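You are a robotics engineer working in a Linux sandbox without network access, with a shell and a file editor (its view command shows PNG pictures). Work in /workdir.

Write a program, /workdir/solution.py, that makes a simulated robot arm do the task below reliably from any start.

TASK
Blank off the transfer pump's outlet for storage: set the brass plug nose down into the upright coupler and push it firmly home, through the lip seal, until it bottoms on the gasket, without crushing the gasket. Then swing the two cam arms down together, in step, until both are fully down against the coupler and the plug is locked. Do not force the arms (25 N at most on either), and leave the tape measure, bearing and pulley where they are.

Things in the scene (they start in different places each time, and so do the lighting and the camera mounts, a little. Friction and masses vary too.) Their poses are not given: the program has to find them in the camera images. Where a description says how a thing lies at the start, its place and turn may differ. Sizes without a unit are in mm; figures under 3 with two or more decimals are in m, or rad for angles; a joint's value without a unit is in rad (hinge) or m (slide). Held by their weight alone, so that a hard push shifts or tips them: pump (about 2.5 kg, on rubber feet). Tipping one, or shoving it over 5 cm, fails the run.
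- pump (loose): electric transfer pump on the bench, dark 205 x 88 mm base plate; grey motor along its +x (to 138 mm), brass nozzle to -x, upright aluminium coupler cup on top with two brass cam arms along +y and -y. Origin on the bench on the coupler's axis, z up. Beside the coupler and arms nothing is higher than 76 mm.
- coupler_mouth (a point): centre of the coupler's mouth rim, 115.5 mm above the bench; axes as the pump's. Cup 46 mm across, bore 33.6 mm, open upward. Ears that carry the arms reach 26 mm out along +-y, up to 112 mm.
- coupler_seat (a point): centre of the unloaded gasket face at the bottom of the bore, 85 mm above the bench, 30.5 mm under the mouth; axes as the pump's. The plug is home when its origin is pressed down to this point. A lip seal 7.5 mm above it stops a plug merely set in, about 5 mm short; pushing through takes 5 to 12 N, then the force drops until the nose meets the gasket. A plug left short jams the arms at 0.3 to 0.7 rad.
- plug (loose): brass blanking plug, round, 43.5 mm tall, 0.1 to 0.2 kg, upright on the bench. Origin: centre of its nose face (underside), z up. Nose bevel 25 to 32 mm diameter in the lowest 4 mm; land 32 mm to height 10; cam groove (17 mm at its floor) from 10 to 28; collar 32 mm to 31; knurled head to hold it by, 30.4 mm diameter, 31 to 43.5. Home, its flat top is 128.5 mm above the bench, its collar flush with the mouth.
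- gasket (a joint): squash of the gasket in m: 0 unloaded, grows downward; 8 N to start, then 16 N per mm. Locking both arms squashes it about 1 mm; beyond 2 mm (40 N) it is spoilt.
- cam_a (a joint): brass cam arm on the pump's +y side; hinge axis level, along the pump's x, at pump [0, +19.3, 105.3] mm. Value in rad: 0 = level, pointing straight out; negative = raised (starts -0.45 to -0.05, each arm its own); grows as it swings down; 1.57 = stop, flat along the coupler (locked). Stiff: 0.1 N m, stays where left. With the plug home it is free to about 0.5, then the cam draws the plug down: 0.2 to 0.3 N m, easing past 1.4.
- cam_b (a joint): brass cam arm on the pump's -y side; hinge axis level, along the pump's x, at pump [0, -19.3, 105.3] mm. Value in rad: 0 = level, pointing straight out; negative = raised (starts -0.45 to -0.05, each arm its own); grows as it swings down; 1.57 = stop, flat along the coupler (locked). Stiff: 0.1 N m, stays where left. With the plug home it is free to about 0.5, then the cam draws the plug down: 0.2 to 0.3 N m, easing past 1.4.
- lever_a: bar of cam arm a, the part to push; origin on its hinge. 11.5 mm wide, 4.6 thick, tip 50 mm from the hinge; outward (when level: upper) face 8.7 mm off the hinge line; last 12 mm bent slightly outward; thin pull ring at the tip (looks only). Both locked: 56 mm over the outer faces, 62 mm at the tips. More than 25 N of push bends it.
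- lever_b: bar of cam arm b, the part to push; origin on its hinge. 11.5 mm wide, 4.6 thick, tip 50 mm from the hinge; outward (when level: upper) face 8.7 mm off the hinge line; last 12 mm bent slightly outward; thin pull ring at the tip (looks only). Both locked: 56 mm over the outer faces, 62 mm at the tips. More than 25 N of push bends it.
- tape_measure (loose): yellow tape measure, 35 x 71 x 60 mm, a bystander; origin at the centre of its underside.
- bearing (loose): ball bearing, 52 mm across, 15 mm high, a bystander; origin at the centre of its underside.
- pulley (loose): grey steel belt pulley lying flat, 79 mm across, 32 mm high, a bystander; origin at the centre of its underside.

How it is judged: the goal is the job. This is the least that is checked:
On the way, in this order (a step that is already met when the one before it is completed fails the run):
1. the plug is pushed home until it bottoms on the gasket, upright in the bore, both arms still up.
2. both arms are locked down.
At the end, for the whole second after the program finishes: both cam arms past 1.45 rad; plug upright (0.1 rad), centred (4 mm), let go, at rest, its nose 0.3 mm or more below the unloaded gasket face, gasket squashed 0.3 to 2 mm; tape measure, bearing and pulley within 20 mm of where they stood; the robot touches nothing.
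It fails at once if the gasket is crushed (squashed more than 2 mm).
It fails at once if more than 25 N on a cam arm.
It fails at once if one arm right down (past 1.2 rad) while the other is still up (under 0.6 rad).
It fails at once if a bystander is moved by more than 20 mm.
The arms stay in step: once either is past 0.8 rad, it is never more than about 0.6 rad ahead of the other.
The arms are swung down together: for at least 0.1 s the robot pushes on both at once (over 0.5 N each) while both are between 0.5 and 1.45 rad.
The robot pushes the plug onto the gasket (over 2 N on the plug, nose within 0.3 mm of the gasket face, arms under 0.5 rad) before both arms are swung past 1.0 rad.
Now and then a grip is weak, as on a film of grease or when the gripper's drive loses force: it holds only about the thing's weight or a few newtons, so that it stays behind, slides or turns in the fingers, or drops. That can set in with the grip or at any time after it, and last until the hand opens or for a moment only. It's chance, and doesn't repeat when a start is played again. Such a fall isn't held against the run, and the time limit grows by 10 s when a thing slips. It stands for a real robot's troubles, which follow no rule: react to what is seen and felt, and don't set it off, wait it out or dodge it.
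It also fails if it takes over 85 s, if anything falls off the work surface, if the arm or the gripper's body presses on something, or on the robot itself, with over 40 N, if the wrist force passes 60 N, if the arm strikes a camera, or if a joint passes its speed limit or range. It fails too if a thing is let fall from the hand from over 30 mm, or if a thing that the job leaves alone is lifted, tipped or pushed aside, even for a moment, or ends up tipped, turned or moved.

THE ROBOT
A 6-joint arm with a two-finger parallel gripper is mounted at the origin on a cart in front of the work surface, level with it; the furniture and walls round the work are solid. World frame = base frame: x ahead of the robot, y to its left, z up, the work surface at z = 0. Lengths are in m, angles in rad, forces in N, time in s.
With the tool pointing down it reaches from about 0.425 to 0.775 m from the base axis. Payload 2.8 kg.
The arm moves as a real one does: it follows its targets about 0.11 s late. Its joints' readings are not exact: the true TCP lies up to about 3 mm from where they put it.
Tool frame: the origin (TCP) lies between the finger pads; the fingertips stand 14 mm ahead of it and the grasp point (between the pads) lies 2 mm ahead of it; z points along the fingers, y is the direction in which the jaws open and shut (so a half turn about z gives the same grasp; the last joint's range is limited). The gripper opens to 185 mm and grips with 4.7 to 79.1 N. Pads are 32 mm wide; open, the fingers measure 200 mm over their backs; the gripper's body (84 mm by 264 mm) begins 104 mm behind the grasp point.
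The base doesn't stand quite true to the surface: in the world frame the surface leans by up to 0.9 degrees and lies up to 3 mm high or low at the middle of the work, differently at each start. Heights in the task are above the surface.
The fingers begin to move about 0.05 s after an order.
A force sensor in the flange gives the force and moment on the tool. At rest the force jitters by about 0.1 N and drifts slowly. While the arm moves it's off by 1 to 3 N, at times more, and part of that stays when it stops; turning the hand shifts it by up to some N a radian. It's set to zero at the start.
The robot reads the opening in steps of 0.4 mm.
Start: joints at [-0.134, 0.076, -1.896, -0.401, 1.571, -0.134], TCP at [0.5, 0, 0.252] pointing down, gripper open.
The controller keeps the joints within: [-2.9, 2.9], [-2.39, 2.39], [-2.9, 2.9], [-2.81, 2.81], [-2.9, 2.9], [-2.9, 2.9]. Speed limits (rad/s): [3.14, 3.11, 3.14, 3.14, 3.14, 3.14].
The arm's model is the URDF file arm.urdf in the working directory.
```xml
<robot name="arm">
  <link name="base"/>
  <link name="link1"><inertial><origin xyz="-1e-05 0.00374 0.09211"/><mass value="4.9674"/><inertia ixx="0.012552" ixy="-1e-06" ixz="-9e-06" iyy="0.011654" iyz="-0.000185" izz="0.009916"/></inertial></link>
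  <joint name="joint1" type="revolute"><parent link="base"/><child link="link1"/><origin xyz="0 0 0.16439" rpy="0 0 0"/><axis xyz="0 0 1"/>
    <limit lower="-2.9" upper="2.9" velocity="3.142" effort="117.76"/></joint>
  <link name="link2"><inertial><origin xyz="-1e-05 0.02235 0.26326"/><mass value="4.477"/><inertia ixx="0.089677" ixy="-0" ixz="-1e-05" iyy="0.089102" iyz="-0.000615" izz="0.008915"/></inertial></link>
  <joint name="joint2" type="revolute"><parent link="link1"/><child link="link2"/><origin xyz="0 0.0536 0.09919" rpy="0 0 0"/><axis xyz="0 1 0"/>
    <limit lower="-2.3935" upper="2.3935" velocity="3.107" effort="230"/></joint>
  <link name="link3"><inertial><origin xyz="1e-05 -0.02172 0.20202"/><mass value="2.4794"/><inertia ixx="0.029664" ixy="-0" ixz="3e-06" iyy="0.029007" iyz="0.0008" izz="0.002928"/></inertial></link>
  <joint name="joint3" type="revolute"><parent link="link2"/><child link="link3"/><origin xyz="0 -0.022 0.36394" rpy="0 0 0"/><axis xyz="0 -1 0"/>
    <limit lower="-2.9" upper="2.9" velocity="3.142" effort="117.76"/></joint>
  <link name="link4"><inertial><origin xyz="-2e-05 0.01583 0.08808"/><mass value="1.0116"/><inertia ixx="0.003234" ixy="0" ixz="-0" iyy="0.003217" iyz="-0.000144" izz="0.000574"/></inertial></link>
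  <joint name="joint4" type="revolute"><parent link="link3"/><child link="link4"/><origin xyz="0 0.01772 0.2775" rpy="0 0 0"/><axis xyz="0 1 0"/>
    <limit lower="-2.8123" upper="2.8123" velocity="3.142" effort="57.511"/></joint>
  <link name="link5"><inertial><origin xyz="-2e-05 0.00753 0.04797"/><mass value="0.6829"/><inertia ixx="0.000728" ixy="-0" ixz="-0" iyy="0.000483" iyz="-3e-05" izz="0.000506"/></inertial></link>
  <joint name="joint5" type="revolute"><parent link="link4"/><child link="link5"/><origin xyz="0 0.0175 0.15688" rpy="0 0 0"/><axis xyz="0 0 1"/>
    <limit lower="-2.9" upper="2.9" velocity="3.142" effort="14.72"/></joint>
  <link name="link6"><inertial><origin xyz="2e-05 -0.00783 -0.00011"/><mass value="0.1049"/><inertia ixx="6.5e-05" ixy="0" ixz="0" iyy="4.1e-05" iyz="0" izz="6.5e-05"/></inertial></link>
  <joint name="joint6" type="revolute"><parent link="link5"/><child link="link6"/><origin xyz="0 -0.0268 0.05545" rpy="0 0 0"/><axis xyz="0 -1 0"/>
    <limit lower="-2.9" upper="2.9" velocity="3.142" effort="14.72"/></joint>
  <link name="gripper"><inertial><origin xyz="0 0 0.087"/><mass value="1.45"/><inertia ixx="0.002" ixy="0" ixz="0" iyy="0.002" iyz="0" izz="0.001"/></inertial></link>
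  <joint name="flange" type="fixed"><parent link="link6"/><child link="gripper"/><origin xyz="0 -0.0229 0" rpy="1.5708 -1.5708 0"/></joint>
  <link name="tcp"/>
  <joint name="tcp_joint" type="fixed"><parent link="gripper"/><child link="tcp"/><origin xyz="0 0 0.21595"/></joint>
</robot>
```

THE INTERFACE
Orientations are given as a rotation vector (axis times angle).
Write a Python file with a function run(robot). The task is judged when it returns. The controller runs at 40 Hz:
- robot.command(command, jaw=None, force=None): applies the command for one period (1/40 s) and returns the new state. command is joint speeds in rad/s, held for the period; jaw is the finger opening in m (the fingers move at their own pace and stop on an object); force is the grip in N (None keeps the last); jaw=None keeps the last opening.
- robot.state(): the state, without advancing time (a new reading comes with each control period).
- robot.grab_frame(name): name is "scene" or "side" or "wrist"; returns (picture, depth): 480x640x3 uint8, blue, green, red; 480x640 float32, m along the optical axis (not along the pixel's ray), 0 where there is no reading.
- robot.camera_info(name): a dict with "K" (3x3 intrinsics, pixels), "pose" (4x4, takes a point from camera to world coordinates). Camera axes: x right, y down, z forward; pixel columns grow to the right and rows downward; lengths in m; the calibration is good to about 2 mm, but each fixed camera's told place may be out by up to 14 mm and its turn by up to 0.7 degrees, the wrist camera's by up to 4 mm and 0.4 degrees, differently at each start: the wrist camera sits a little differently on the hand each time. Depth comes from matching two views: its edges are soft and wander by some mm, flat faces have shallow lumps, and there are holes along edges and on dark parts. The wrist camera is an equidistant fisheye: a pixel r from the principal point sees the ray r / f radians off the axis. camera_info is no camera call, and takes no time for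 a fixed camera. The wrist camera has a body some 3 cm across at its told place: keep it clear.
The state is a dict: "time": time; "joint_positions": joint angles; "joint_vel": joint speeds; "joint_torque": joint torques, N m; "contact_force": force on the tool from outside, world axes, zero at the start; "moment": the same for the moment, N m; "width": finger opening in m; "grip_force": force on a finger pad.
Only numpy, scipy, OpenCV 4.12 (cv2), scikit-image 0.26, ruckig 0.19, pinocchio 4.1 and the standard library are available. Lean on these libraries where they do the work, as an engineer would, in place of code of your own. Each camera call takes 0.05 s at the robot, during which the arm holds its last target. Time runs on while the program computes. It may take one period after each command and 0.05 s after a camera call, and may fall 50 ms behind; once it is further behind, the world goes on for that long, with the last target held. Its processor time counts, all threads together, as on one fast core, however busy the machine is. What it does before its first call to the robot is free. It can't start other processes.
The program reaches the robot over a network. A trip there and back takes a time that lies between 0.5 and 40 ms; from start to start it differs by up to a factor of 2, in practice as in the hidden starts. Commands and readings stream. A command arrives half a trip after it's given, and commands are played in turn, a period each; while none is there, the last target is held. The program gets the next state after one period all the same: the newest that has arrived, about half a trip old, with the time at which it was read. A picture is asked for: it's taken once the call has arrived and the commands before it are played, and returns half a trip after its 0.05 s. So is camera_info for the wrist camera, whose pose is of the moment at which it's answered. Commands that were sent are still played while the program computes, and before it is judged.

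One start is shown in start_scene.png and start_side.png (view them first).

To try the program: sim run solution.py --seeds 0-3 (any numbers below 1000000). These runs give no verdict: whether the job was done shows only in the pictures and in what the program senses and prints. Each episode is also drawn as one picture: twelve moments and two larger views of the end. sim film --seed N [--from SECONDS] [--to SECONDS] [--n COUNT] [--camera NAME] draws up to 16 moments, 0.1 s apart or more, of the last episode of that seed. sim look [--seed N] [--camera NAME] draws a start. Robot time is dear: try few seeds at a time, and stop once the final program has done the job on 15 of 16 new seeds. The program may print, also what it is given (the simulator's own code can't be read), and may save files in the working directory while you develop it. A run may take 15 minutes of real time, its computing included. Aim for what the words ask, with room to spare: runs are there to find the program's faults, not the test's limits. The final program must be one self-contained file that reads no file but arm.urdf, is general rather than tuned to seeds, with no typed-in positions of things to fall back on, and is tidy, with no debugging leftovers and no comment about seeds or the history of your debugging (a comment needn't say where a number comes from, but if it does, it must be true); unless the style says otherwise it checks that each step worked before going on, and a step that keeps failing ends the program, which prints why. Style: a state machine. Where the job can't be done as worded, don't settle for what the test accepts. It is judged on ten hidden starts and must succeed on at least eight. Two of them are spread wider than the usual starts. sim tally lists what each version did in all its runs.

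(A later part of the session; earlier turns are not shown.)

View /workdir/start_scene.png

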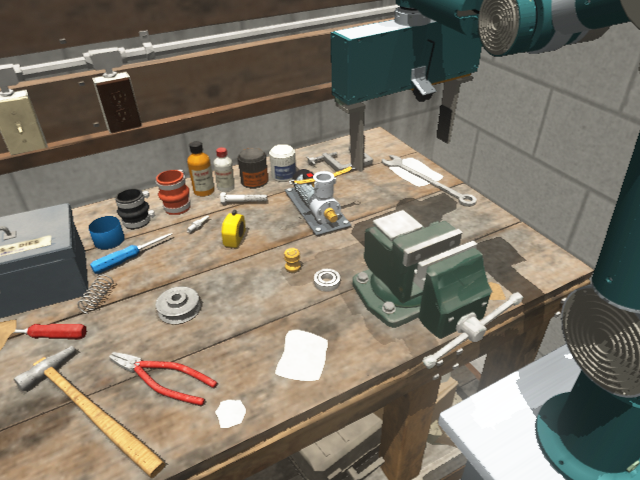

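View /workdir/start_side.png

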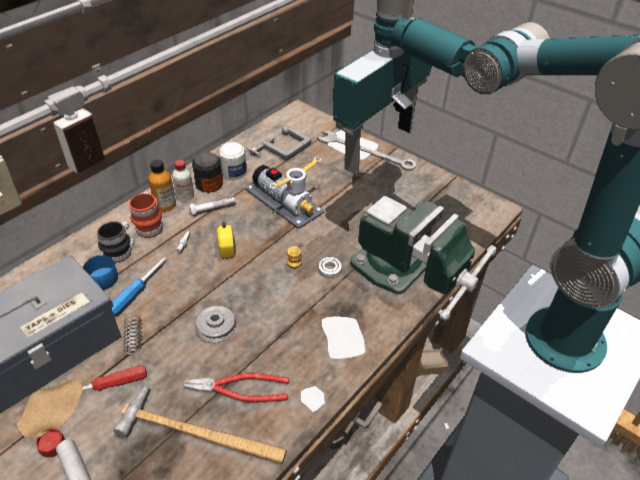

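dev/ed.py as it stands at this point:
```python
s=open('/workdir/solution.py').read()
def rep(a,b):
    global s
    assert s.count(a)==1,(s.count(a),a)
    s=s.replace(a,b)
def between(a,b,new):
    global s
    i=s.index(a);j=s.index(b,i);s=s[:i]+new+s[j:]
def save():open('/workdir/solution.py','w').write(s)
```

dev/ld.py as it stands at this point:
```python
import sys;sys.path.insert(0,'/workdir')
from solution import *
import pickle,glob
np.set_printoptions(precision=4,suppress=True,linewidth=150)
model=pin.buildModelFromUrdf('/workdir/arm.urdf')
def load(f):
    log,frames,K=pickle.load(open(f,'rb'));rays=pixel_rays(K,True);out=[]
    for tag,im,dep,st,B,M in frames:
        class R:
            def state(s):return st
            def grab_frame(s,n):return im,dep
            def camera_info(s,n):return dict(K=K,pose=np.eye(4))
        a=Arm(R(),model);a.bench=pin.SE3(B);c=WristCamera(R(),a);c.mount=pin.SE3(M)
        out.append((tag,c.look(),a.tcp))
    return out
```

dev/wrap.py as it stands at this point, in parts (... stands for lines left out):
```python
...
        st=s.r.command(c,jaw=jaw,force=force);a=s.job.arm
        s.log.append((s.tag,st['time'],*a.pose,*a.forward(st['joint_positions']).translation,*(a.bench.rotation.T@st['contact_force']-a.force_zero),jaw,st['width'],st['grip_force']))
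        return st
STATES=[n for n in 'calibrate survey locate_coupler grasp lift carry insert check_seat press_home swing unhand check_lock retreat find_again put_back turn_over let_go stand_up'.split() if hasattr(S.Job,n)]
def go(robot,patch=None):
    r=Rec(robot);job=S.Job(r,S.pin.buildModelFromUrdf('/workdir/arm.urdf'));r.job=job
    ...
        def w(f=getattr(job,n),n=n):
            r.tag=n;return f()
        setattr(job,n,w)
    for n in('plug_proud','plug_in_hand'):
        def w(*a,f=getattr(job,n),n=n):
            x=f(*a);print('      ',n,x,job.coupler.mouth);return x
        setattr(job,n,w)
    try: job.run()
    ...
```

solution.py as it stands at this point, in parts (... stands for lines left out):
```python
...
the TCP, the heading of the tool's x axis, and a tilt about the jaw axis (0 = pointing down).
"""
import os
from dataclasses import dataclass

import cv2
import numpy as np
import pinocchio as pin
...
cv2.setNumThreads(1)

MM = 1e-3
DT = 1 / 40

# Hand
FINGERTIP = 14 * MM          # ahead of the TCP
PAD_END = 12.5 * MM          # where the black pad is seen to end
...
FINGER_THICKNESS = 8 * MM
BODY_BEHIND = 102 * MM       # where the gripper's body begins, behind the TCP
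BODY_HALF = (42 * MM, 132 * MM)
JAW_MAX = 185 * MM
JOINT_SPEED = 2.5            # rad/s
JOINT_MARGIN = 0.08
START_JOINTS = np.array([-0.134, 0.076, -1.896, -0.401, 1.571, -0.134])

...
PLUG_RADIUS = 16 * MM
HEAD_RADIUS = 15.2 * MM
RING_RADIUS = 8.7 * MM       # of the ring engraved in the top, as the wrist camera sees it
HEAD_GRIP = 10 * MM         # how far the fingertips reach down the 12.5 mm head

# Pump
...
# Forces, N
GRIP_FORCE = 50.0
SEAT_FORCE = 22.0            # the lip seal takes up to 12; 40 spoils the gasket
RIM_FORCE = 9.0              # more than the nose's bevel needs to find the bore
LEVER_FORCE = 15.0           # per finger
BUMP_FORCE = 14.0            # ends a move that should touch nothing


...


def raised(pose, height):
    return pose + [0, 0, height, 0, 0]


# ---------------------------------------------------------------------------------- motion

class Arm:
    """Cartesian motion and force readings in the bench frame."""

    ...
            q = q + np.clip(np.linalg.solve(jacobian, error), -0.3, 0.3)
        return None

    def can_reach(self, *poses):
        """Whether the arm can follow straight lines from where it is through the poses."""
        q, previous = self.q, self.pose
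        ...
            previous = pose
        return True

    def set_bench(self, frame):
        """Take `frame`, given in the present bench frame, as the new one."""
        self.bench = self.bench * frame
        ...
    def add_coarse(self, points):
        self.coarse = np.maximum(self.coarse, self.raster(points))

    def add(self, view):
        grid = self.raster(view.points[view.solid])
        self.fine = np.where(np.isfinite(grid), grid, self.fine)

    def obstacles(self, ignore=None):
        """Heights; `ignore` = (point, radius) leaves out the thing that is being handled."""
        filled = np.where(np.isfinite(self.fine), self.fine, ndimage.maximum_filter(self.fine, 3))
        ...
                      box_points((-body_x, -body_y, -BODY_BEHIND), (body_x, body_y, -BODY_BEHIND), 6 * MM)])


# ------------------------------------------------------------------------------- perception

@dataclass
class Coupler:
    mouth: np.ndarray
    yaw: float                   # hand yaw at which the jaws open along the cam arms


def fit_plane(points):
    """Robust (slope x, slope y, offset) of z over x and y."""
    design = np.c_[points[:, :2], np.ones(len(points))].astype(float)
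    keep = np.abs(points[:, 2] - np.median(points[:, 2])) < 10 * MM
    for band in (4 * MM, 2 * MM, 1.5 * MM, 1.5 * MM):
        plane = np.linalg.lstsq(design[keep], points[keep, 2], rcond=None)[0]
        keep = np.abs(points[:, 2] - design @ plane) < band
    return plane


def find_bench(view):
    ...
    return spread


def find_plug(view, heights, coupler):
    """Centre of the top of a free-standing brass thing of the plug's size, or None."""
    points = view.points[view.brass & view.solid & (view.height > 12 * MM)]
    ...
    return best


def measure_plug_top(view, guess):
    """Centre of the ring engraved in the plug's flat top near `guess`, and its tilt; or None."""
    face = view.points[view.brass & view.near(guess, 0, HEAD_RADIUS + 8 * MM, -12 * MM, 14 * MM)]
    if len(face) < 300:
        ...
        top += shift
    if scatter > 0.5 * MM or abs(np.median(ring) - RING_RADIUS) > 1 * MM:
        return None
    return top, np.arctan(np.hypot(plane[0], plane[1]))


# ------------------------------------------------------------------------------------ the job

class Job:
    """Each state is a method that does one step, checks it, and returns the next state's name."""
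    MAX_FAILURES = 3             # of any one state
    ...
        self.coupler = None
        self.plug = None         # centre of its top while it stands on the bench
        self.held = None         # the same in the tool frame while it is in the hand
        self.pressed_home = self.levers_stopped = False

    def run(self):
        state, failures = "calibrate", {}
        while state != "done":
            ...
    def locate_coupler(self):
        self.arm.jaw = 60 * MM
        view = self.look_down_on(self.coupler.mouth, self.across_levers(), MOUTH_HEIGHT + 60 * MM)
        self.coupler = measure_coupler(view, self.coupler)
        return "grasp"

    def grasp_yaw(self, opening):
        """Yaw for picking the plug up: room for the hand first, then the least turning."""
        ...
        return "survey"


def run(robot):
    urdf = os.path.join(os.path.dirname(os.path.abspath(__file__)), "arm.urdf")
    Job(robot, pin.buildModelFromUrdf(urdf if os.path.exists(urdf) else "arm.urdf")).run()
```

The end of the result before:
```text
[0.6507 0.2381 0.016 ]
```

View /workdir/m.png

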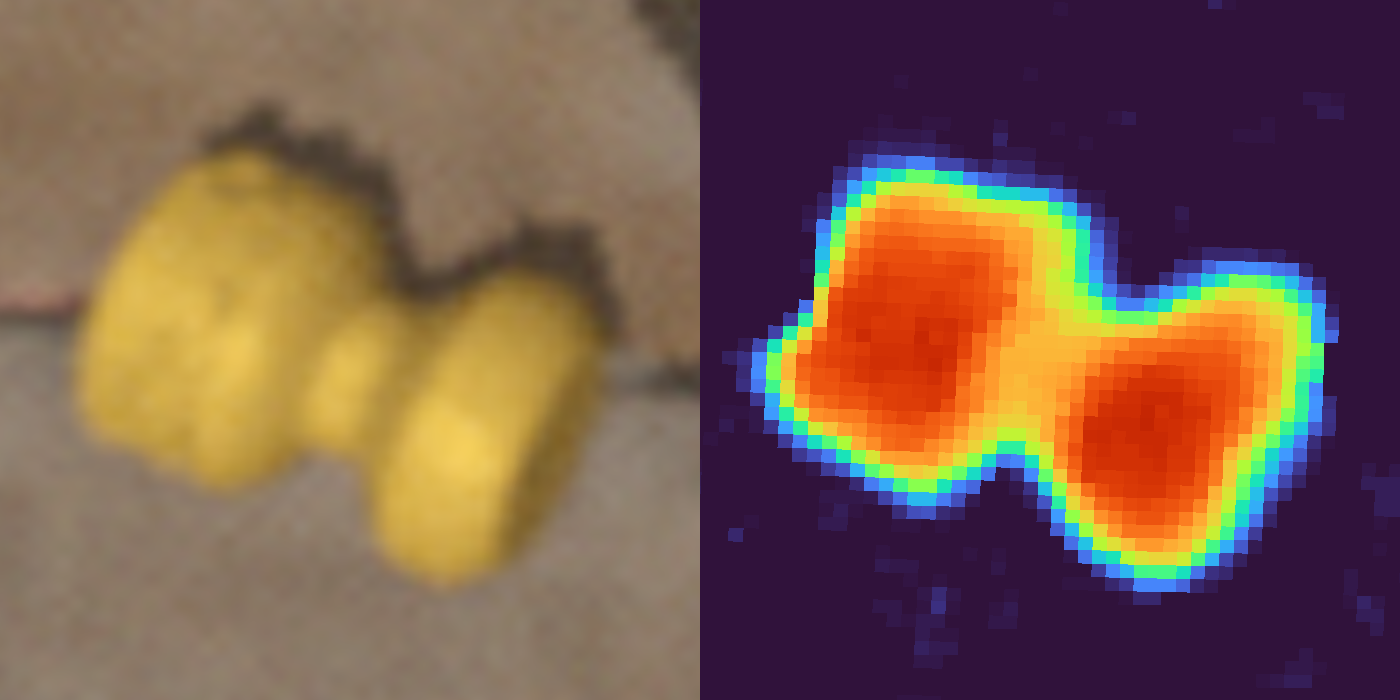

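```bash
cd /workdir/dev; cp ../solution.py v1.py; python - <<'E'
from ed import *
rep("HEAD_GRIP = 10 * MM         # how far the fingertips reach down the 12.5 mm head",
'''HEAD_GRIP = 9 * MM           # how far the fingertips reach down the 12.5 mm head
PLUG_PROFILE = np.array([    # (height, radius) from nose to top
    (0, 0), (0, 12.5), (4, 16), (10, 16), (15.5, 8.5), (22, 8.5), (28, 16), (31, 16), (31.1, 15.2),
    (43.5, 15.2), (43.5, 0)]) * MM''')
rep("DT = 1 / 40\n","DT = 1 / 40\nUP = np.array([0.0, 0.0, 1.0])\n")
rep("JAW_MAX = 185 * MM\n","JAW_MAX = 185 * MM\nJAW_PICK = 48 * MM\n")
rep("RIM_FORCE =","SET_DOWN_FORCE = 6.0\nRIM_FORCE =")
between("    def can_reach(self","    def set_bench",'''    def joints_after(self, poses):
        """Joint angles at the end of straight moves through the poses, or None if out of reach."""
        q, previous = self.q, self.pose
        for pose in poses:
            for between in np.linspace(previous, pose, 8)[1:]:
                q = self.inverse(between, q)
                if q is None:
                    return None
            previous = pose
        return q

    def wrist_points(self, q):
        """Points along the middle of the link that carries the wrist."""
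        self.forward(q)
        ends = [self.bench.actInv(self.data.oMi[joint].translation) for joint in (4, 6)]
        return np.linspace(*ends, 6)

''')
between("    def obstacles(self","# ------------------------------------------------------------------------------- perception",'''    def erase(self, point, radius):
        row, column = self.cells(np.asarray(point))
        cv2.circle(self.fine, (int(column), int(row)), round(radius / self.CELL), 0.0, -1)

    def obstacles(self, margin):
        """Heights, with everything widened by `margin`."""
        filled = np.where(np.isfinite(self.fine), self.fine, cv2.dilate(self.fine, np.ones((3, 3), np.uint8)))
        size = 2 * round(margin / self.CELL) + 1
        return cv2.dilate(np.where(np.isfinite(filled), filled, self.coarse),
                          cv2.getStructuringElement(cv2.MORPH_ELLIPSE, (size, size)))

    def clearance(self, grid, points):
        """Least height of the points above the obstacles in `grid`."""
        return np.min(points[:, 2] - grid[self.cells(points)])


def box_points(low, high, pitch):
    """Points on the faces of a box."""
    axes = [np.linspace(a, b, int((b - a) / pitch) + 2) for a, b in zip(low, high)]
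    points = np.stack(np.meshgrid(*axes), axis=-1).reshape(-1, 3)
    return points[np.any(np.isclose(points, low) | np.isclose(points, high), axis=1)]


@lru_cache
def hand_outline(inner, outer, load=0.0):
    """Tool-frame points on the hand, its jaws at any opening from `inner` to `outer`.

    `load` is how far a plug in the fingers sticks out beyond their tips.
    """
    finger = box_points((-PAD_HALF_WIDTH, inner / 2, -BODY_BEHIND),
                        (PAD_HALF_WIDTH, outer / 2 + FINGER_THICKNESS, FINGERTIP), 7 * MM)
    parts = [finger, finger * [1, -1, 1],
             box_points((-BODY_HALF[0], -BODY_HALF[1], -0.2), (*BODY_HALF, -BODY_BEHIND), 14 * MM),
             box_points((0.04, -0.03, -0.22), (0.09, 0.01, -0.175), 14 * MM)]      # the camera
    if load:
        parts.append(box_points((-0.022, -PLUG_RADIUS, 0), (0.022, PLUG_RADIUS, FINGERTIP + load), 7 * MM))
    return np.vstack(parts)


''')
rep("from dataclasses import dataclass\n","from dataclasses import dataclass\nfrom functools import lru_cache\n")
rep('''    def add(self, view):
        grid = self.raster(view.points[view.solid])
''','''    def add(self, points):
        grid = self.raster(points)
''')
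rep("def fit_plane(",'''@dataclass
class Plug:
    centre: np.ndarray           # halfway up its axis
    axis: np.ndarray             # unit vector from nose to head

    @property
    def top(self):
        return self.centre + self.axis * PLUG_HEIGHT / 2

    @property
    def tilt(self):
        return np.arccos(np.clip(self.axis[2], -1, 1))


def fit_plane(''')
between("def find_plug(","def measure_plug_top",'''def plug_surface_distance(points, centre, axis):
    offset = points - centre
    along = offset @ axis
    section = np.c_[along + PLUG_HEIGHT / 2, np.linalg.norm(offset - along[:, None] * axis, axis=1)]
    edges, to_point = np.diff(PLUG_PROFILE, axis=0), section[:, None] - PLUG_PROFILE[:-1]
    share = np.clip(np.sum(to_point * edges, axis=2) / np.sum(edges ** 2, axis=1), 0, 1)
    gaps = np.linalg.norm(to_point - share[..., None] * edges, axis=2)
    rows, nearest = np.arange(len(points)), np.argmin(gaps, axis=1)
    outward = edges[nearest, 0] * to_point[rows, nearest, 1] - edges[nearest, 1] * to_point[rows, nearest, 0]
    return np.sign(outward) * gaps[rows, nearest]


def fit_plug(points):
    """The pose in which the plug's shape best explains the points, and the misfit (m)."""
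    points = points[::max(len(points) // 250, 1)].astype(float)
    middle = np.r_[np.mean(np.percentile(points[:, :2], [3, 97], axis=0), axis=0), np.percentile(points[:, 2], 95)]
    starts = [(middle - UP * PLUG_RADIUS, heading(angle)) for angle in np.arange(6) * np.pi / 3]
    starts += [(middle - UP * PLUG_HEIGHT / 2, axis) for axis in (UP, -UP)]

    def pose(p):
        return p[:3] * MM, p[3:] / np.linalg.norm(p[3:])

    def misfit(p):
        return np.r_[plug_surface_distance(points, *pose(p)) / MM, np.linalg.norm(p[3:]) - 20]

    best = min((optimize.least_squares(misfit, np.r_[centre / MM, 20 * axis], loss="soft_l1", max_nfev=15)
                for centre, axis in starts), key=lambda fit: fit.cost)
    return Plug(*pose(best.x)), np.mean(np.minimum(np.abs(best.fun), 5)) * MM


def loose_brass(view, coupler):
    """Mask of brass low enough to be the plug, without the pump's nozzle."""
    mask = view.brass & view.solid & (view.height > 10 * MM) & (view.height < 72 * MM)
    if coupler:
        offset = view.points[mask] - coupler.mouth
        along, across = offset @ heading(coupler.yaw), offset @ heading(coupler.yaw + np.pi / 2)
        mask[mask] = (np.abs(along) > 68 * MM) | (np.abs(across) > 16 * MM)
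    return mask


def find_plug(view, heights, coupler, any_pose):
    """The brass thing in reach that has the plug's shape, or None."""
    points = view.points[loose_brass(view, coupler)]
    labels, _ = ndimage.label(ndimage.binary_dilation(np.isfinite(heights.raster(points))), np.ones((3, 3)))
    owner = labels[heights.cells(points)]
    best, best_misfit = None, 1.3 * MM
    for label in np.flatnonzero(np.bincount(owner) > 50):
        blob = points[owner == label]
        sides = np.array(cv2.minAreaRect(np.ascontiguousarray(blob[:, :2]) / np.float32(MM))[1])
        top = np.percentile(blob[:, 2], 90)
        if (sides.min() < 20 or sides.max() > 52 or not 26 * MM < top < 54 * MM
                or np.linalg.norm(blob[0, :2]) > 0.85):
            continue
        if any_pose:
            plug, misfit = fit_plug(blob)
        else:
            face = blob[blob[:, 2] > top - 3 * MM]
            plug = Plug(np.mean(face, axis=0) - UP * PLUG_HEIGHT / 2, UP)
            misfit = max(abs(top - PLUG_HEIGHT) / 7, np.abs(sides - 30).max() * MM / 10)
        if misfit < best_misfit:
            best, best_misfit = plug, misfit
    return best


def brass_in_mouth(view, coupler):
    """Points of a plug that is in or on the coupler's mouth (none if the mouth is free)."""
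    brass = view.brass & view.solid
    if np.sum(brass & view.near(coupler.mouth, 0, BORE_RADIUS, -10 * MM, 55 * MM)) < 60:
        return np.empty((0, 3))
    points = view.points[brass & view.near(coupler.mouth, 0, 40 * MM, -10 * MM, 55 * MM)]
    offset = points - coupler.mouth
    on_lever = ((np.abs(offset @ heading(coupler.yaw)) < 8 * MM) & (offset[:, 2] < 12 * MM)
                & (np.linalg.norm(offset[:, :2], axis=1) > CUP_RADIUS))
    return points[~on_lever]


''')
rep('''"""Centre of the ring engraved in the plug's flat top near `guess`, and its tilt; or None."""''','''"""The plug whose flat top is near `guess`, centred by the ring engraved there; or None."""''')
rep("    return top, np.arctan(np.hypot(plane[0], plane[1]))\n",'''    axis = np.array([-plane[0], -plane[1], 1.0]) / np.hypot(1.0, np.hypot(plane[0], plane[1]))
    return Plug(top - axis * PLUG_HEIGHT / 2, axis)
''')
between("class Job:","def run(robot)",'''def grip_pose(centre, yaw, lean, reach):
    """Hand leaning back towards `yaw` by `lean`, its fingertips `reach` beyond a plug's centre."""
    pose = hand_pose(centre, yaw, -lean)
    return backed_off(pose, FINGERTIP - reach)


class Job:
    """Each state is a method that does one step, checks it, and returns the next state's name.

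    calibrate > survey > locate_coupler > inspect_plug > grasp > lift > carry > insert >
    check_seat > swing > unhand > check_lock. A plug that is not home goes through press_home;
    one that is lost goes through retreat > search, and through stand_up if it has fallen over.
    """
    MAX_FAILURES = 3             # of any one state
    MAX_VISITS = 6
    # (radius, bearing) of the hand in the views that sweep the arm's reach
    SWEEP = [(0.63, 0.1), (0.5, 0.55), (0.65, 0.55), (0.5, 0.95), (0.45, 0.1), (0.62, -0.35), (0.45, -0.45)]
    SWEEP_HEIGHT = 0.3
    VIEW_HEIGHT = MOUTH_HEIGHT + 55 * MM         # of the TCP for a close view of the coupler

    def __init__(self, robot, model):
        self.robot = robot
        self.arm = Arm(robot, model)
        self.camera = WristCamera(robot, self.arm)
        self.heights = HeightMap()
        self.coupler = None
        self.plug = None         # as last seen outside the hand
        self.held = None         # the plug in the tool frame, while it is in the hand
        self.last_held_at = None
        self.first_stand = None  # where the plug stood at the start
        self.pressed_home = self.levers_stopped = False

    def run(self):
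        state, visits, failures = "calibrate", Counter(), Counter()
        while state != "done":
            print(f"{self.arm.state['time']:5.1f} s  {state}")
            visits[state] += 1
            try:
                if visits[state] > self.MAX_VISITS:
                    raise StepFailed("the job keeps coming back to this step")
                state = getattr(self, state)()
            except StepFailed as failure:
                failures[state] += 1
                if failure.resume is None or failures[state] >= self.MAX_FAILURES:
                    print(f"Giving up in '{state}': {failure}.")
                    return
                print(f"         failed: {failure}")
                state = failure.resume
        print("The plug is home and both cam arms are locked.")

    # Getting about and looking

    def clearance(self, grid, pose, outline):
        return self.heights.clearance(grid, transform(placement(pose), outline))

    def safe_height(self, poses, load=0.0):
        """Lowest TCP height at which the hand clears everything in all these poses."""
        grid = self.heights.obstacles(12 * MM)
        outline = hand_outline(0.0, round(max(self.arm.jaw, self.arm.width), 2), load)
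        return max(pose[2] - self.clearance(grid, pose, outline) for pose in poses) + 15 * MM

    def route(self, start, goal, load=0.0):
        """Waypoints to `goal`, up and over whatever is in the way."""
        level = self.safe_height(np.linspace(start, goal, 24), load)
        up = [raised(start, level - start[2])] if start[2] < level - 3 * MM else []
        over = [raised(goal, level - goal[2])] if goal[2] < level else []
        return up + over + [goal]

    def travel(self, goal, load=0.0, speed=0.4):
        for pose in self.route(self.arm.pose, goal, load):
            self.arm.move(pose, speed, self.note_plug if load else None)

    def look(self):
        self.arm.settle()
        view = self.camera.look()
        self.heights.add(view.points[view.solid])
        return view

    def look_down_on(self, point, yaw, height):
        """View from straight above a point, with the TCP at `height` or as low as is safe."""
        for turn in (yaw, np.arctan2(point[1], point[0])):
            pose = self.camera.pose_over(point, turn, height)
            pose[2] = max(height, self.safe_height([pose]))
            if self.arm.joints_after([pose]) is not None:
                break
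        self.travel(pose)
        return self.look()

    def sweep(self):
        """Views from above that cover the arm's reach, taken one by one as they are asked for."""
        self.arm.jaw = JAW_MAX
        for radius, bearing in self.SWEEP:
            self.travel(hand_pose(radius * heading(bearing) + UP * self.SWEEP_HEIGHT, bearing))
            yield self.look()

    def forget_plug(self, view):
        """Take the plug off the map of obstacles."""
        own = view.brass & view.near(self.plug.centre, 0, 32 * MM, -32 * MM, 32 * MM)
        own = cv2.dilate(own.astype(np.uint8), np.ones((13, 13), np.uint8)) > 0
        own &= view.height < self.plug.centre[2] + 32 * MM
        self.heights.erase(self.plug.centre, 34 * MM)
        self.heights.add(view.points[view.solid & ~own])

    def across_levers(self):
        """Hand yaw with the jaws square to the cam arms, the camera on the left."""
        return self.coupler.yaw + np.pi / 2

    # Holding the plug

    def holds_plug(self):
        return abs(self.arm.width - 2 * HEAD_RADIUS) < 4 * MM

    def note_plug(self):
        if self.holds_plug():
            self.last_held_at = self.arm.tcp.translation

    def check_grip(self):
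        self.note_plug()
        if not self.holds_plug():
            raise StepFailed("the plug is not in the fingers", "retreat")

    def close_on_plug(self, pose):
        self.arm.move(pose, 0.08)
        self.arm.settle(0.7 * MM)
        self.last_held_at = self.plug.centre
        self.arm.set_jaw(0.0, GRIP_FORCE)
        self.check_grip()

    def see_held_plug(self):
        self.arm.settle()
        self.check_grip()
        tcp = self.arm.tcp
        plug = measure_plug_top(self.camera.look(), tcp.act(UP * (FINGERTIP - HEAD_GRIP)))
        if plug is None:
            raise StepFailed("the plug's top is not to be seen between the fingers", "put_back")
        self.held = Plug(tcp.actInv(plug.centre), tcp.rotation.T @ plug.axis)

    def set_down(self, expected):
        """Lower the plug until the bench is felt, at about TCP height `expected`, and let go."""
        arm = self.arm
        arm.settle()
        arm.tare()
        arm.press(expected - 4 * MM, lambda height: (
            np.interp((height - expected) / MM, [6, 16], [7, 35]) * MM, SET_DOWN_FORCE))
        arm.unload()
        self.note_plug()
        arm.set_jaw(JAW_PICK)
        arm.move(backed_off(arm.pose, 45 * MM), 0.12)

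    # States: finding things

    def calibrate(self):
        self.arm.hold(0.1)
        self.camera.calibrate()
        self.arm.set_bench(find_bench(self.camera.look()))
        for name in ("scene", "side"):
            info = self.robot.camera_info(name)
            depth = self.robot.grab_frame(name)[1]
            points = (pixel_rays(np.array(info["K"]), fisheye=False) * depth[..., None])[smooth_pixels(depth)]
            self.heights.add_coarse(transform(self.arm.bench.actInv(pin.SE3(np.array(info["pose"]))), points))
        return "survey"

    def survey(self):
        """Sweep the bench until the coupler and the standing plug have both been seen."""
        self.coupler = self.plug = None
        for view in chain([self.look()], self.sweep()):
            self.coupler = self.coupler or find_coupler(view, self.heights)
            self.plug = self.plug or find_plug(view, self.heights, self.coupler, self.first_stand is not None)
            if self.coupler and self.plug:
                return "locate_coupler"
        raise StepFailed(f"the {'plug' if self.coupler else 'coupler'} is nowhere to be seen", "survey")

    def locate_coupler(self):
        self.arm.jaw = JAW_PICK
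        view = self.look_down_on(self.coupler.mouth, self.across_levers(), self.VIEW_HEIGHT)
        self.coupler = measure_coupler(view, self.coupler)
        return "inspect_plug"

    def inspect_plug(self):
        self.arm.jaw = JAW_PICK
        view = self.look_down_on(self.plug.centre, self.across_levers(), PLUG_HEIGHT + 50 * MM)
        plug = measure_plug_top(view, self.plug.top)
        if plug is None or plug.tilt > 0.1:
            if self.first_stand is None:
                raise StepFailed("what was taken for the plug is not the plug", "survey")
            return "stand_up"
        self.plug = Plug(plug.top - UP * PLUG_HEIGHT / 2, UP)
        self.forget_plug(view)
        if self.first_stand is None:
            self.first_stand = self.plug.centre * [1, 1, 0]
        return "grasp"

    # States: seating the plug

    def grasp(self):
        """Take the plug by its head, with room for the hand first and the least turning second."""
        position = self.plug.top + UP * (FINGERTIP - HEAD_GRIP)
        turns = sorted(np.radians(np.arange(-180, 91, 10)), key=abs)
        outline = hand_outline(2 * PLUG_RADIUS, JAW_PICK)
        for margin in (21 * MM, 12 * MM, 6 * MM):
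            grid = self.heights.obstacles(margin)
            for turn in turns:
                pose = hand_pose(position, self.across_levers() + turn)
                if self.clearance(grid, pose, outline) > 8 * MM and self.arm.joints_after([pose]) is not None:
                    self.travel(raised(pose, 40 * MM))
                    self.close_on_plug(pose)
                    return "lift"
        if np.linalg.norm((position - self.first_stand)[:2]) > 20 * MM:
            return "stand_up"
        raise StepFailed("there is no room for the hand round the plug")

    def lift(self):
        self.arm.move(raised(self.arm.pose, 12 * MM), 0.1, self.note_plug)
        self.see_held_plug()
        if self.held.top[2] > FINGERTIP - HEAD_GRIP + 2 * MM or self.arm.state["grip_force"] < GRIP_FORCE / 3:
            raise StepFailed("the grip on the plug is weak", "put_back")
        return "carry"

    def over_mouth(self, gap):
        """Hand pose that holds the plug upright with its nose `gap` above the centre of the mouth."""
        pitch = np.arctan2(self.held.axis[0], -self.held.axis[2])
        pose = hand_pose(self.coupler.mouth + UP * (PLUG_HEIGHT + gap), self.across_levers(),
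                         pitch if abs(pitch) > 0.05 else 0.0)
        pose[:3] -= placement(pose).rotation @ self.held.top
        return pose

    def carry(self):
        self.travel(self.over_mouth(25 * MM), PLUG_HEIGHT - HEAD_GRIP, 0.3)
        self.see_held_plug()
        return "insert"

    def insert(self):
        """Lower the plug into the bore and push it on, through the seal, onto the gasket."""
        arm = self.arm
        arm.move(self.over_mouth(25 * MM), 0.1)
        arm.settle(0.7 * MM)
        arm.tare()
        entry = self.over_mouth(0.0)[2]

        def profile(height):
            speed = np.interp((entry - height) / MM, [-10, -3, 4, 7, 16, 20], [30, 7, 7, 16, 16, 4.5]) * MM
            return speed, RIM_FORCE if entry - height < 6 * MM else SEAT_FORCE

        stopped = arm.press(entry - BORE_DEPTH - 2.5 * MM, profile, self.check_grip)
        arm.hold(0.2)
        depth, side = entry - arm.tcp.translation[2], arm.force[:2]
        if depth < 15 * MM:
            self.coupler.mouth[:2] += 1.3 * MM * side / max(np.linalg.norm(side), 2.0)
            arm.move(raised(arm.pose, depth + 25 * MM), 0.1)
            raise StepFailed("the plug has caught in the coupler's mouth", "carry")
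        # A plug that slides in the fingers lets the hand sink too deep, and loads the fingertips.
        self.pressed_home = (stopped and abs(depth - BORE_DEPTH - 0.5 * MM) < 0.8 * MM
                             and abs(arm.state["grip_force"] - GRIP_FORCE) < 2.0)
        print('depth',round(depth,4),stopped,arm.force,arm.state["grip_force"])#DBG
        arm.unload()
        arm.set_jaw(62 * MM)
        arm.move(raised(arm.pose, 35 * MM), 0.08)
        return "check_seat"

    def plug_proud(self):
        """Height of the plug's top above the rim, and the view; updates the coupler's place."""
        mouth = self.coupler.mouth
        view = self.look_down_on(mouth, self.coupler.yaw, self.VIEW_HEIGHT)
        plug = measure_plug_top(view, mouth + UP * (HOME_PROUD + 3 * MM))
        if plug is None:
            raise StepFailed("the plug is not in the coupler", "search")
        mouth[:2] = (plug.centre - plug.axis * PLUG_HEIGHT / 2 if plug.tilt > 0.06 else plug.top)[:2]
        mouth[2] = rim_height(view, mouth)
        return plug.top[2] - mouth[2], view

    def check_seat(self):
        self.arm.jaw = 2 * (HINGE_OUT + LEVER_REACH)
        proud, _ = self.plug_proud()
        return "swing" if self.pressed_home and proud < HOME_PROUD + 2 * MM else "press_home"

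    def press_home(self):
        """Push the plug, which stands in the bore, down with the shut fingertips."""
        arm = self.arm
        home = hand_pose(self.coupler.mouth + UP * (HOME_PROUD + FINGERTIP), self.coupler.yaw)
        arm.jaw = 4 * MM
        self.travel(raised(home, 35 * MM))
        arm.set_jaw(arm.jaw, GRIP_FORCE)
        arm.settle(0.7 * MM)
        arm.tare()
        stopped = arm.press(home[2] - 4 * MM, lambda height: (
            np.interp((height - home[2]) / MM, [11, 20], [4.5, 35]) * MM, SEAT_FORCE))
        arm.hold(0.2)
        short = arm.tcp.translation[2] - home[2]
        self.pressed_home = stopped and short < 2.5 * MM
        print('short',short,arm.force)#DBG
        arm.unload()
        arm.move(raised(arm.pose, 35 * MM), 0.08)
        if not self.pressed_home:
            raise StepFailed(f"the plug stops {short / MM:.1f} mm short of home", "check_seat")
        return "check_seat"

    # States: locking

    def swing(self):
        """Lead both levers down with the fingertips, along the arcs that they turn on."""
        arm = self.arm
        hinge = self.coupler.mouth[2] - HINGE_BELOW_MOUTH

        def on_arc(angle):
            """Jaw opening and TCP height with the fingertips on levers at this angle."""
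            out = HINGE_OUT + LEVER_REACH * np.cos(angle) + LEVER_FACE * np.sin(angle)
            return 2 * out, hinge - LEVER_REACH * np.sin(angle) + LEVER_FACE * np.cos(angle) + FINGERTIP

        opening, level = on_arc(0.0)
        arm.jaw, arm.grip = opening, LEVER_FORCE
        start = hand_pose([*self.coupler.mouth[:2], level + 40 * MM], self.coupler.yaw)
        self.travel(start)
        arm.settle(0.7 * MM)
        arm.tare()
        path = [(opening, height) for height in np.linspace(start[2], level, 65)]
        path += [on_arc(angle) for angle in np.linspace(0, np.pi / 2, 130)]
        path += [(max(LOCKED_WIDTH - 0.2 * MM * n, LOCKED_WIDTH - 4 * MM), path[-1][1]) for n in range(32)]
        self.levers_stopped = False
        for opening, height in path:
            if np.linalg.norm(arm.force) > JAM_FORCE:
                raise StepFailed("the cam arms are jammed", "unhand")
            arm.jaw = opening
            arm.step(hand_pose([*(arm.pose[:2] + arm.give_way()), height], self.coupler.yaw))
        if abs(arm.width - LOCKED_WIDTH) > 1.5 * MM:
            raise StepFailed(f"the cam arms stopped {arm.width / MM:.1f} mm apart", "unhand")
        self.levers_stopped = True
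        return "unhand"

    def unhand(self):
        arm = self.arm
        if not self.levers_stopped:
            arm.move(raised(arm.pose, 5 * MM), 0.1)
        arm.set_jaw(max(arm.width + 10 * MM, 80 * MM))
        arm.move(raised(arm.pose, self.VIEW_HEIGHT - arm.pose[2]), 0.12)
        return "check_lock"

    def check_lock(self):
        proud, view = self.plug_proud()
        print('spread',lever_spread(view, self.coupler))#DBG
        if proud > HOME_PROUD + 2 * MM:
            raise StepFailed("the plug is not home", "press_home")
        if not self.levers_stopped or lever_spread(view, self.coupler) > 36 * MM:
            raise StepFailed("the cam arms are not fully down", "swing")
        return "done"

    # States: getting a lost plug back

    def put_back(self):
        """Set a badly held plug down where it was picked up."""
        pose = hand_pose(self.plug.top + UP * (FINGERTIP - HEAD_GRIP), self.arm.pose[3])
        if np.linalg.norm((pose - self.arm.pose)[:2]) > 5 * MM:
            self.travel(raised(pose, 25 * MM), PLUG_HEIGHT, 0.3)
        self.set_down(pose[2])
        return "search"

    def retreat(self):
        arm = self.arm
        arm.set_jaw(max(arm.width, JAW_PICK))
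        arm.move(backed_off(arm.pose, 30 * MM), 0.12)
        return "search" if self.first_stand is not None else "survey"

    def search(self):
        """Look for the plug where it was last held, then all over."""
        def views():
            self.arm.jaw = JAW_MAX if self.last_held_at is None or self.last_held_at[2] > 0.07 else JAW_PICK
            if self.last_held_at is not None:
                yield self.look_down_on(self.last_held_at, self.across_levers(), self.last_held_at[2] + 0.05)
            yield from self.sweep()

        for view in views():
            if len(brass_in_mouth(view, self.coupler)):
                return "inspect_mouth"
            self.plug = find_plug(view, self.heights, self.coupler, any_pose=True)
            if self.plug is None:
                continue
            if self.plug.tilt > 0.3 and self.plug.tilt < np.pi - 0.3:
                return "stand_up"
            self.plug.axis = UP
            from_pump = np.linalg.norm((self.plug.centre - self.coupler.mouth)[:2])
            return "inspect_plug" if from_pump > 0.12 and not self.pump_knocked else "locate_coupler"
        raise StepFailed("the plug is nowhere to be seen", "search")

    def inspect_mouth(self):
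        """The plug has fallen onto the coupler: into the bore, or askew on the rim."""
        self.arm.jaw = JAW_PICK
        view = self.look_down_on(self.coupler.mouth, self.across_levers(), self.VIEW_HEIGHT + 20 * MM)
        points = brass_in_mouth(view, self.coupler)
        if not len(points):
            raise StepFailed("the plug is not on the coupler after all", "search")
        self.plug = measure_plug_top(view, np.percentile(points, 50, axis=0)) or fit_plug(points)[0]
        self.pressed_home = False
        if self.plug.tilt < 0.2 and self.plug.top[2] < self.coupler.mouth[2] + HOME_PROUD + 11 * MM:
            return "check_seat"
        self.forget_plug(view)
        return "move_plug"

    def stand_up(self):
        """Measure a fallen plug from two sides."""
        self.arm.jaw = JAW_PICK
        points = []
        for side in (-1, 1):
            view = self.look_down_on(self.plug.centre + side * 45 * MM * heading(self.coupler.yaw),
                                     self.across_levers(), PLUG_HEIGHT + 60 * MM)
            own = loose_brass(view, self.coupler) & view.near(self.plug.centre, 0, 36 * MM, -32 * MM, 32 * MM)
            points.append(view.points[own])
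        if sum(map(len, points)) < 200:
            raise StepFailed("the plug is not where it was seen", "search")
        self.plug, misfit = fit_plug(np.vstack(points))
        print('fallen',self.plug,misfit)#DBG
        if misfit > 1.5 * MM:
            raise StepFailed("the fallen plug cannot be made out", "search")
        self.forget_plug(view)
        return "move_plug"

    def has_room(self, grids, pose, poses_before):
        """Whether the arm gets to `pose`, and hand and wrist clear everything there."""
        if self.clearance(grids[0], pose, hand_outline(2 * PLUG_RADIUS, JAW_PICK)) < 1 * MM:
            return False
        q = self.arm.joints_after(poses_before + [pose])
        if q is None:
            return False
        wrist = self.arm.wrist_points(q)
        return wrist[:, 2].min() > 0.16 and self.heights.clearance(grids[1], wrist) > 0.06

    def plan_move(self):
        """(pick, clear, place) poses that stand the plug up in the open, or else lay it there.

        The hand turns about its jaw axis between the two. It leans 50 degrees at most, so a plug
        that points the wrong way or stands on its head takes two moves.
        """
        plug, bearing = self.plug, np.arctan2(self.plug.centre[1], self.plug.centre[0])
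        wide = self.heights.obstacles(60 * MM)
        spots = [self.first_stand]
        if self.heights.clearance(self.heights.obstacles(45 * MM), plug.centre[None] * [1, 1, 0]) > -4 * MM:
            spots.insert(0, plug.centre * [1, 1, 0])
        around = np.radians(sorted(range(-135, 136, 15), key=abs))
        yaws = bearing + around
        if np.hypot(*plug.axis[:2]) > 0.15:
            along = np.arctan2(plug.axis[1], plug.axis[0])
            yaws = [yaw for yaw in bearing + wrap(along - bearing + np.array([0, np.pi])) if abs(yaw - bearing) < 2.6]

        options = []
        for yaw, lean, goal in product(yaws, np.radians(np.arange(-50, 51, 5)), (0.0, np.pi / 2, -np.pi / 2)):
            slant = np.arctan2(plug.axis @ heading(yaw), plug.axis[2])
            end_lean = wrap(goal - slant + lean)
            if abs(end_lean) < np.radians(51):
                options.append((goal != 0, max(abs(lean), abs(end_lean)), yaw, lean, end_lean, goal))

        for margin in (9 * MM, 3 * MM):
            grids = self.heights.obstacles(margin), wide
            for lying, _, yaw, lean, end_lean, goal in sorted(options):
                height = PLUG_RADIUS if lying else PLUG_HEIGHT / 2
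                reach = min(8 * MM, *((h - 5 * MM - PAD_HALF_WIDTH * abs(np.sin(a))) / np.cos(a)
                                      for h, a in ((plug.centre[2], lean), (height, end_lean))))
                if plug.centre[2] > MOUTH_HEIGHT and abs(end_lean) < 0.3:      # by the head, clear of the rim
                    reach = HEAD_GRIP - PLUG_HEIGHT / 2
                pick = grip_pose(plug.centre, yaw, lean, reach)
                clear = backed_off(pick, 70 * MM)
                if not self.has_room(grids, pick, [clear]) or self.clearance(
                        grids[0], clear, hand_outline(2 * PLUG_RADIUS, JAW_PICK, 25 * MM)) < 0:
                    continue
                for spot in spots:
                    outward = np.arctan2(spot[1], spot[0])
                    for end_yaw in sorted(outward + around, key=lambda angle: abs(angle - yaw)):
                        place = grip_pose(spot + UP * height, end_yaw, end_lean, reach)
                        again = grip_pose(spot + UP * height, end_yaw, goal / 2, 0.0)
                        if (self.has_room(grids, place, [clear])
                                and (not lying or self.has_room(grids, again, [clear]))
                                and self.arm.joints_after(self.route(self.arm.pose, clear)
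                                                          + self.route(clear, place, 30 * MM)) is not None):
                            return pick, clear, place
        raise StepFailed("the plug lies where the hand cannot get at it")

    def move_plug(self):
        self.pump_knocked |= np.linalg.norm((self.plug.centre - self.coupler.mouth)[:2]) < 0.15
        pick, clear, place = self.plan_move()
        print('plan',pick,place)#DBG
        self.travel(clear)
        self.close_on_plug(pick)
        self.arm.move(raised(pick, 4 * MM), 0.1, self.note_plug)
        self.arm.move(raised(clear, 4 * MM), 0.15, self.note_plug)
        self.travel(raised(place, 22 * MM), 30 * MM, 0.3)
        self.check_grip()
        self.set_down(place[2])
        return "search"


''')
rep("        self.pressed_home = self.levers_stopped = False\n\n    def run","        self.pump_knocked = self.pressed_home = self.levers_stopped = False\n\n    def run")
rep("        self.coupler = measure_coupler(view, self.coupler)\n","        self.coupler = measure_coupler(view, self.coupler)\n        self.pump_knocked = False\n")
rep("import os\n","import os\nfrom collections import Counter\n")
rep("from functools import lru_cache\n","from functools import lru_cache\nfrom itertools import chain, product\n")
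rep("BUMP_FORCE =","JAM_FORCE = 22.0             # on both levers together\nBUMP_FORCE =")
rep('''    return pose + [0, 0, height, 0, 0]
''','''    return pose + [0, 0, height, 0, 0]


def backed_off(pose, distance):
    return pose - [*(placement(pose).rotation[:, 2] * distance), 0, 0]
''')
save()
E
cd ..; sed -i "s/retreat find_again put_back turn_over let_go stand_up/retreat inspect_plug put_back search inspect_mouth move_plug stand_up/; s/for n in('plug_proud','plug_in_hand'):/for n in('plug_proud','see_held_plug'):/; s/print('      ',n,x,job.coupler.mouth)/print('      ',n,round(x[0],4) if x else (job.held.top,job.held.axis))/" dev/wrap.py
cat > dev/o5.py <<'E'
from ld import *
import time
H=HeightMap()
for f in '15351834 15355664 15353512 15363925'.split():
    V=load(f'dev/r_{f}.pkl');cp=find_coupler(V[-2][1],H);print(f,cp)
    for tag,v,T in V[2:]:
        t=time.process_time();p=find_plug(v,H,cp,True);t=time.process_time()-t
        m=fit_plug(v.points[loose_brass(v,cp)&v.near(p.centre,0,.036,-.03,.03)])[1] if p else 0
        print('  ',tag,p,round(m*1e3,2),round(t,2),'|',find_plug(v,H,cp,False),len(brass_in_mouth(v,cp)))
E
python dev/o5.py
```

```text
15351834 Coupler(mouth=array([0.6195, 0.0765, 0.1155]), yaw=np.float64(-0.26817461574643753))
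   survey Plug(centre=array([0.6151, 0.2452, 0.0222]), axis=array([-0.0016,  0.0223,  0.9997])) 0.52 0.3 | Plug(centre=array([0.6156, 0.2427, 0.022 ]), axis=array([0., 0., 1.])) 0
   locate_coupler None 0.0 0.0 | None 0
   grasp Plug(centre=array([0.6133, 0.2466, 0.0201]), axis=array([ 0.0076,  0.0006, -1.    ])) 0.28 0.18 | Plug(centre=array([0.6132, 0.2468, 0.02  ]), axis=array([0., 0., 1.])) 0
   lift None 0.0 0.0 | None 0
   carry Plug(centre=array([0.6141, 0.2462, 0.022 ]), axis=array([-0.0137,  0.0233,  0.9996])) 0.49 0.25 | Plug(centre=array([0.6162, 0.2443, 0.0219]), axis=array([0., 0., 1.])) 0
   carry Plug(centre=array([0.6106, 0.2459, 0.0215]), axis=array([ 0.0278, -0.0022, -0.9996])) 0.49 0.22 | Plug(centre=array([0.6092, 0.2472, 0.0213]), axis=array([0., 0., 1.])) 0
15355664 Coupler(mouth=array([0.5805, 0.0975, 0.1155]), yaw=np.float64(-0.199535778514617))
   survey Plug(centre=array([0.5202, 0.4645, 0.0221]), axis=array([0.0154, 0.0114, 0.9998])) 0.55 0.26 | Plug(centre=array([0.521 , 0.4605, 0.0218]), axis=array([0., 0., 1.])) 0
   locate_coupler None 0.0 0.0 | None 0
   grasp Plug(centre=array([0.5157, 0.4672, 0.0231]), axis=array([ 0.0041, -0.0031, -1.    ])) 0.25 0.2 | Plug(centre=array([0.5158, 0.4673, 0.0229]), axis=array([0., 0., 1.])) 0
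   lift None 0.0 0.0 | None 0
   carry Plug(centre=array([0.5524, 0.1752, 0.0155]), axis=array([-0.1318, -0.9912, -0.0075])) 0.49 0.15 | None 0
   carry Plug(centre=array([0.5482, 0.1768, 0.0176]), axis=array([-0.0913, -0.9953, -0.0316])) 0.58 0.18 | None 0
15353512 Coupler(mouth=array([0.5895, 0.0705, 0.1155]), yaw=np.float64(0.28263808721807093))
   survey Plug(centre=array([0.6506, 0.2237, 0.022 ]), axis=array([0.0003, 0.0298, 0.9996])) 0.54 0.2 | Plug(centre=array([0.6505, 0.2218, 0.0218]), axis=array([0., 0., 1.])) 0
   locate_coupler Plug(centre=array([0.65  , 0.2236, 0.02  ]), axis=array([0.0356, 0.0179, 0.9992])) 0.35 0.24 | Plug(centre=array([0.6491, 0.222 , 0.0199]), axis=array([0., 0., 1.])) 0
   grasp Plug(centre=array([0.6482, 0.225 , 0.0194]), axis=array([-0.0128, -0.0003, -0.9999])) 0.28 0.21 | Plug(centre=array([0.6488, 0.2248, 0.0193]), axis=array([0., 0., 1.])) 0
   lift None 0.0 0.0 | None 0
   carry Plug(centre=array([0.6491, 0.2374, 0.0152]), axis=array([ 0.2733,  0.9618, -0.0152])) 0.51 0.18 | None 0
   carry Plug(centre=array([0.6457, 0.2385, 0.0155]), axis=array([ 0.2932,  0.956 , -0.0073])) 0.53 0.28 | None 0
15363925 Coupler(mouth=array([0.5715, 0.0105, 0.1155]), yaw=np.float64(-0.3667936900045339))
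   survey Plug(centre=array([0.5724, 0.1975, 0.0225]), axis=array([0.0089, 0.0118, 0.9999])) 0.54 0.27 | Plug(centre=array([0.5719, 0.1955, 0.0223]), axis=array([0., 0., 1.])) 0
   locate_coupler None 0.0 0.0 | None 0
   grasp Plug(centre=array([0.572 , 0.1976, 0.0212]), axis=array([ 0.0063, -0.0166, -0.9998])) 0.28 0.17 | Plug(centre=array([0.5719, 0.1979, 0.021 ]), axis=array([0., 0., 1.])) 0
   lift None 0.0 0.0 | None 0
   carry Plug(centre=array([0.5373, 0.0942, 0.0165]), axis=array([-0.2816, -0.9595,  0.0022])) 0.53 0.17 | None 0
   carry Plug(centre=array([0.5363, 0.0914, 0.0158]), axis=array([-0.2545, -0.9667,  0.0266])) 0.47 0.19 | None 0
```

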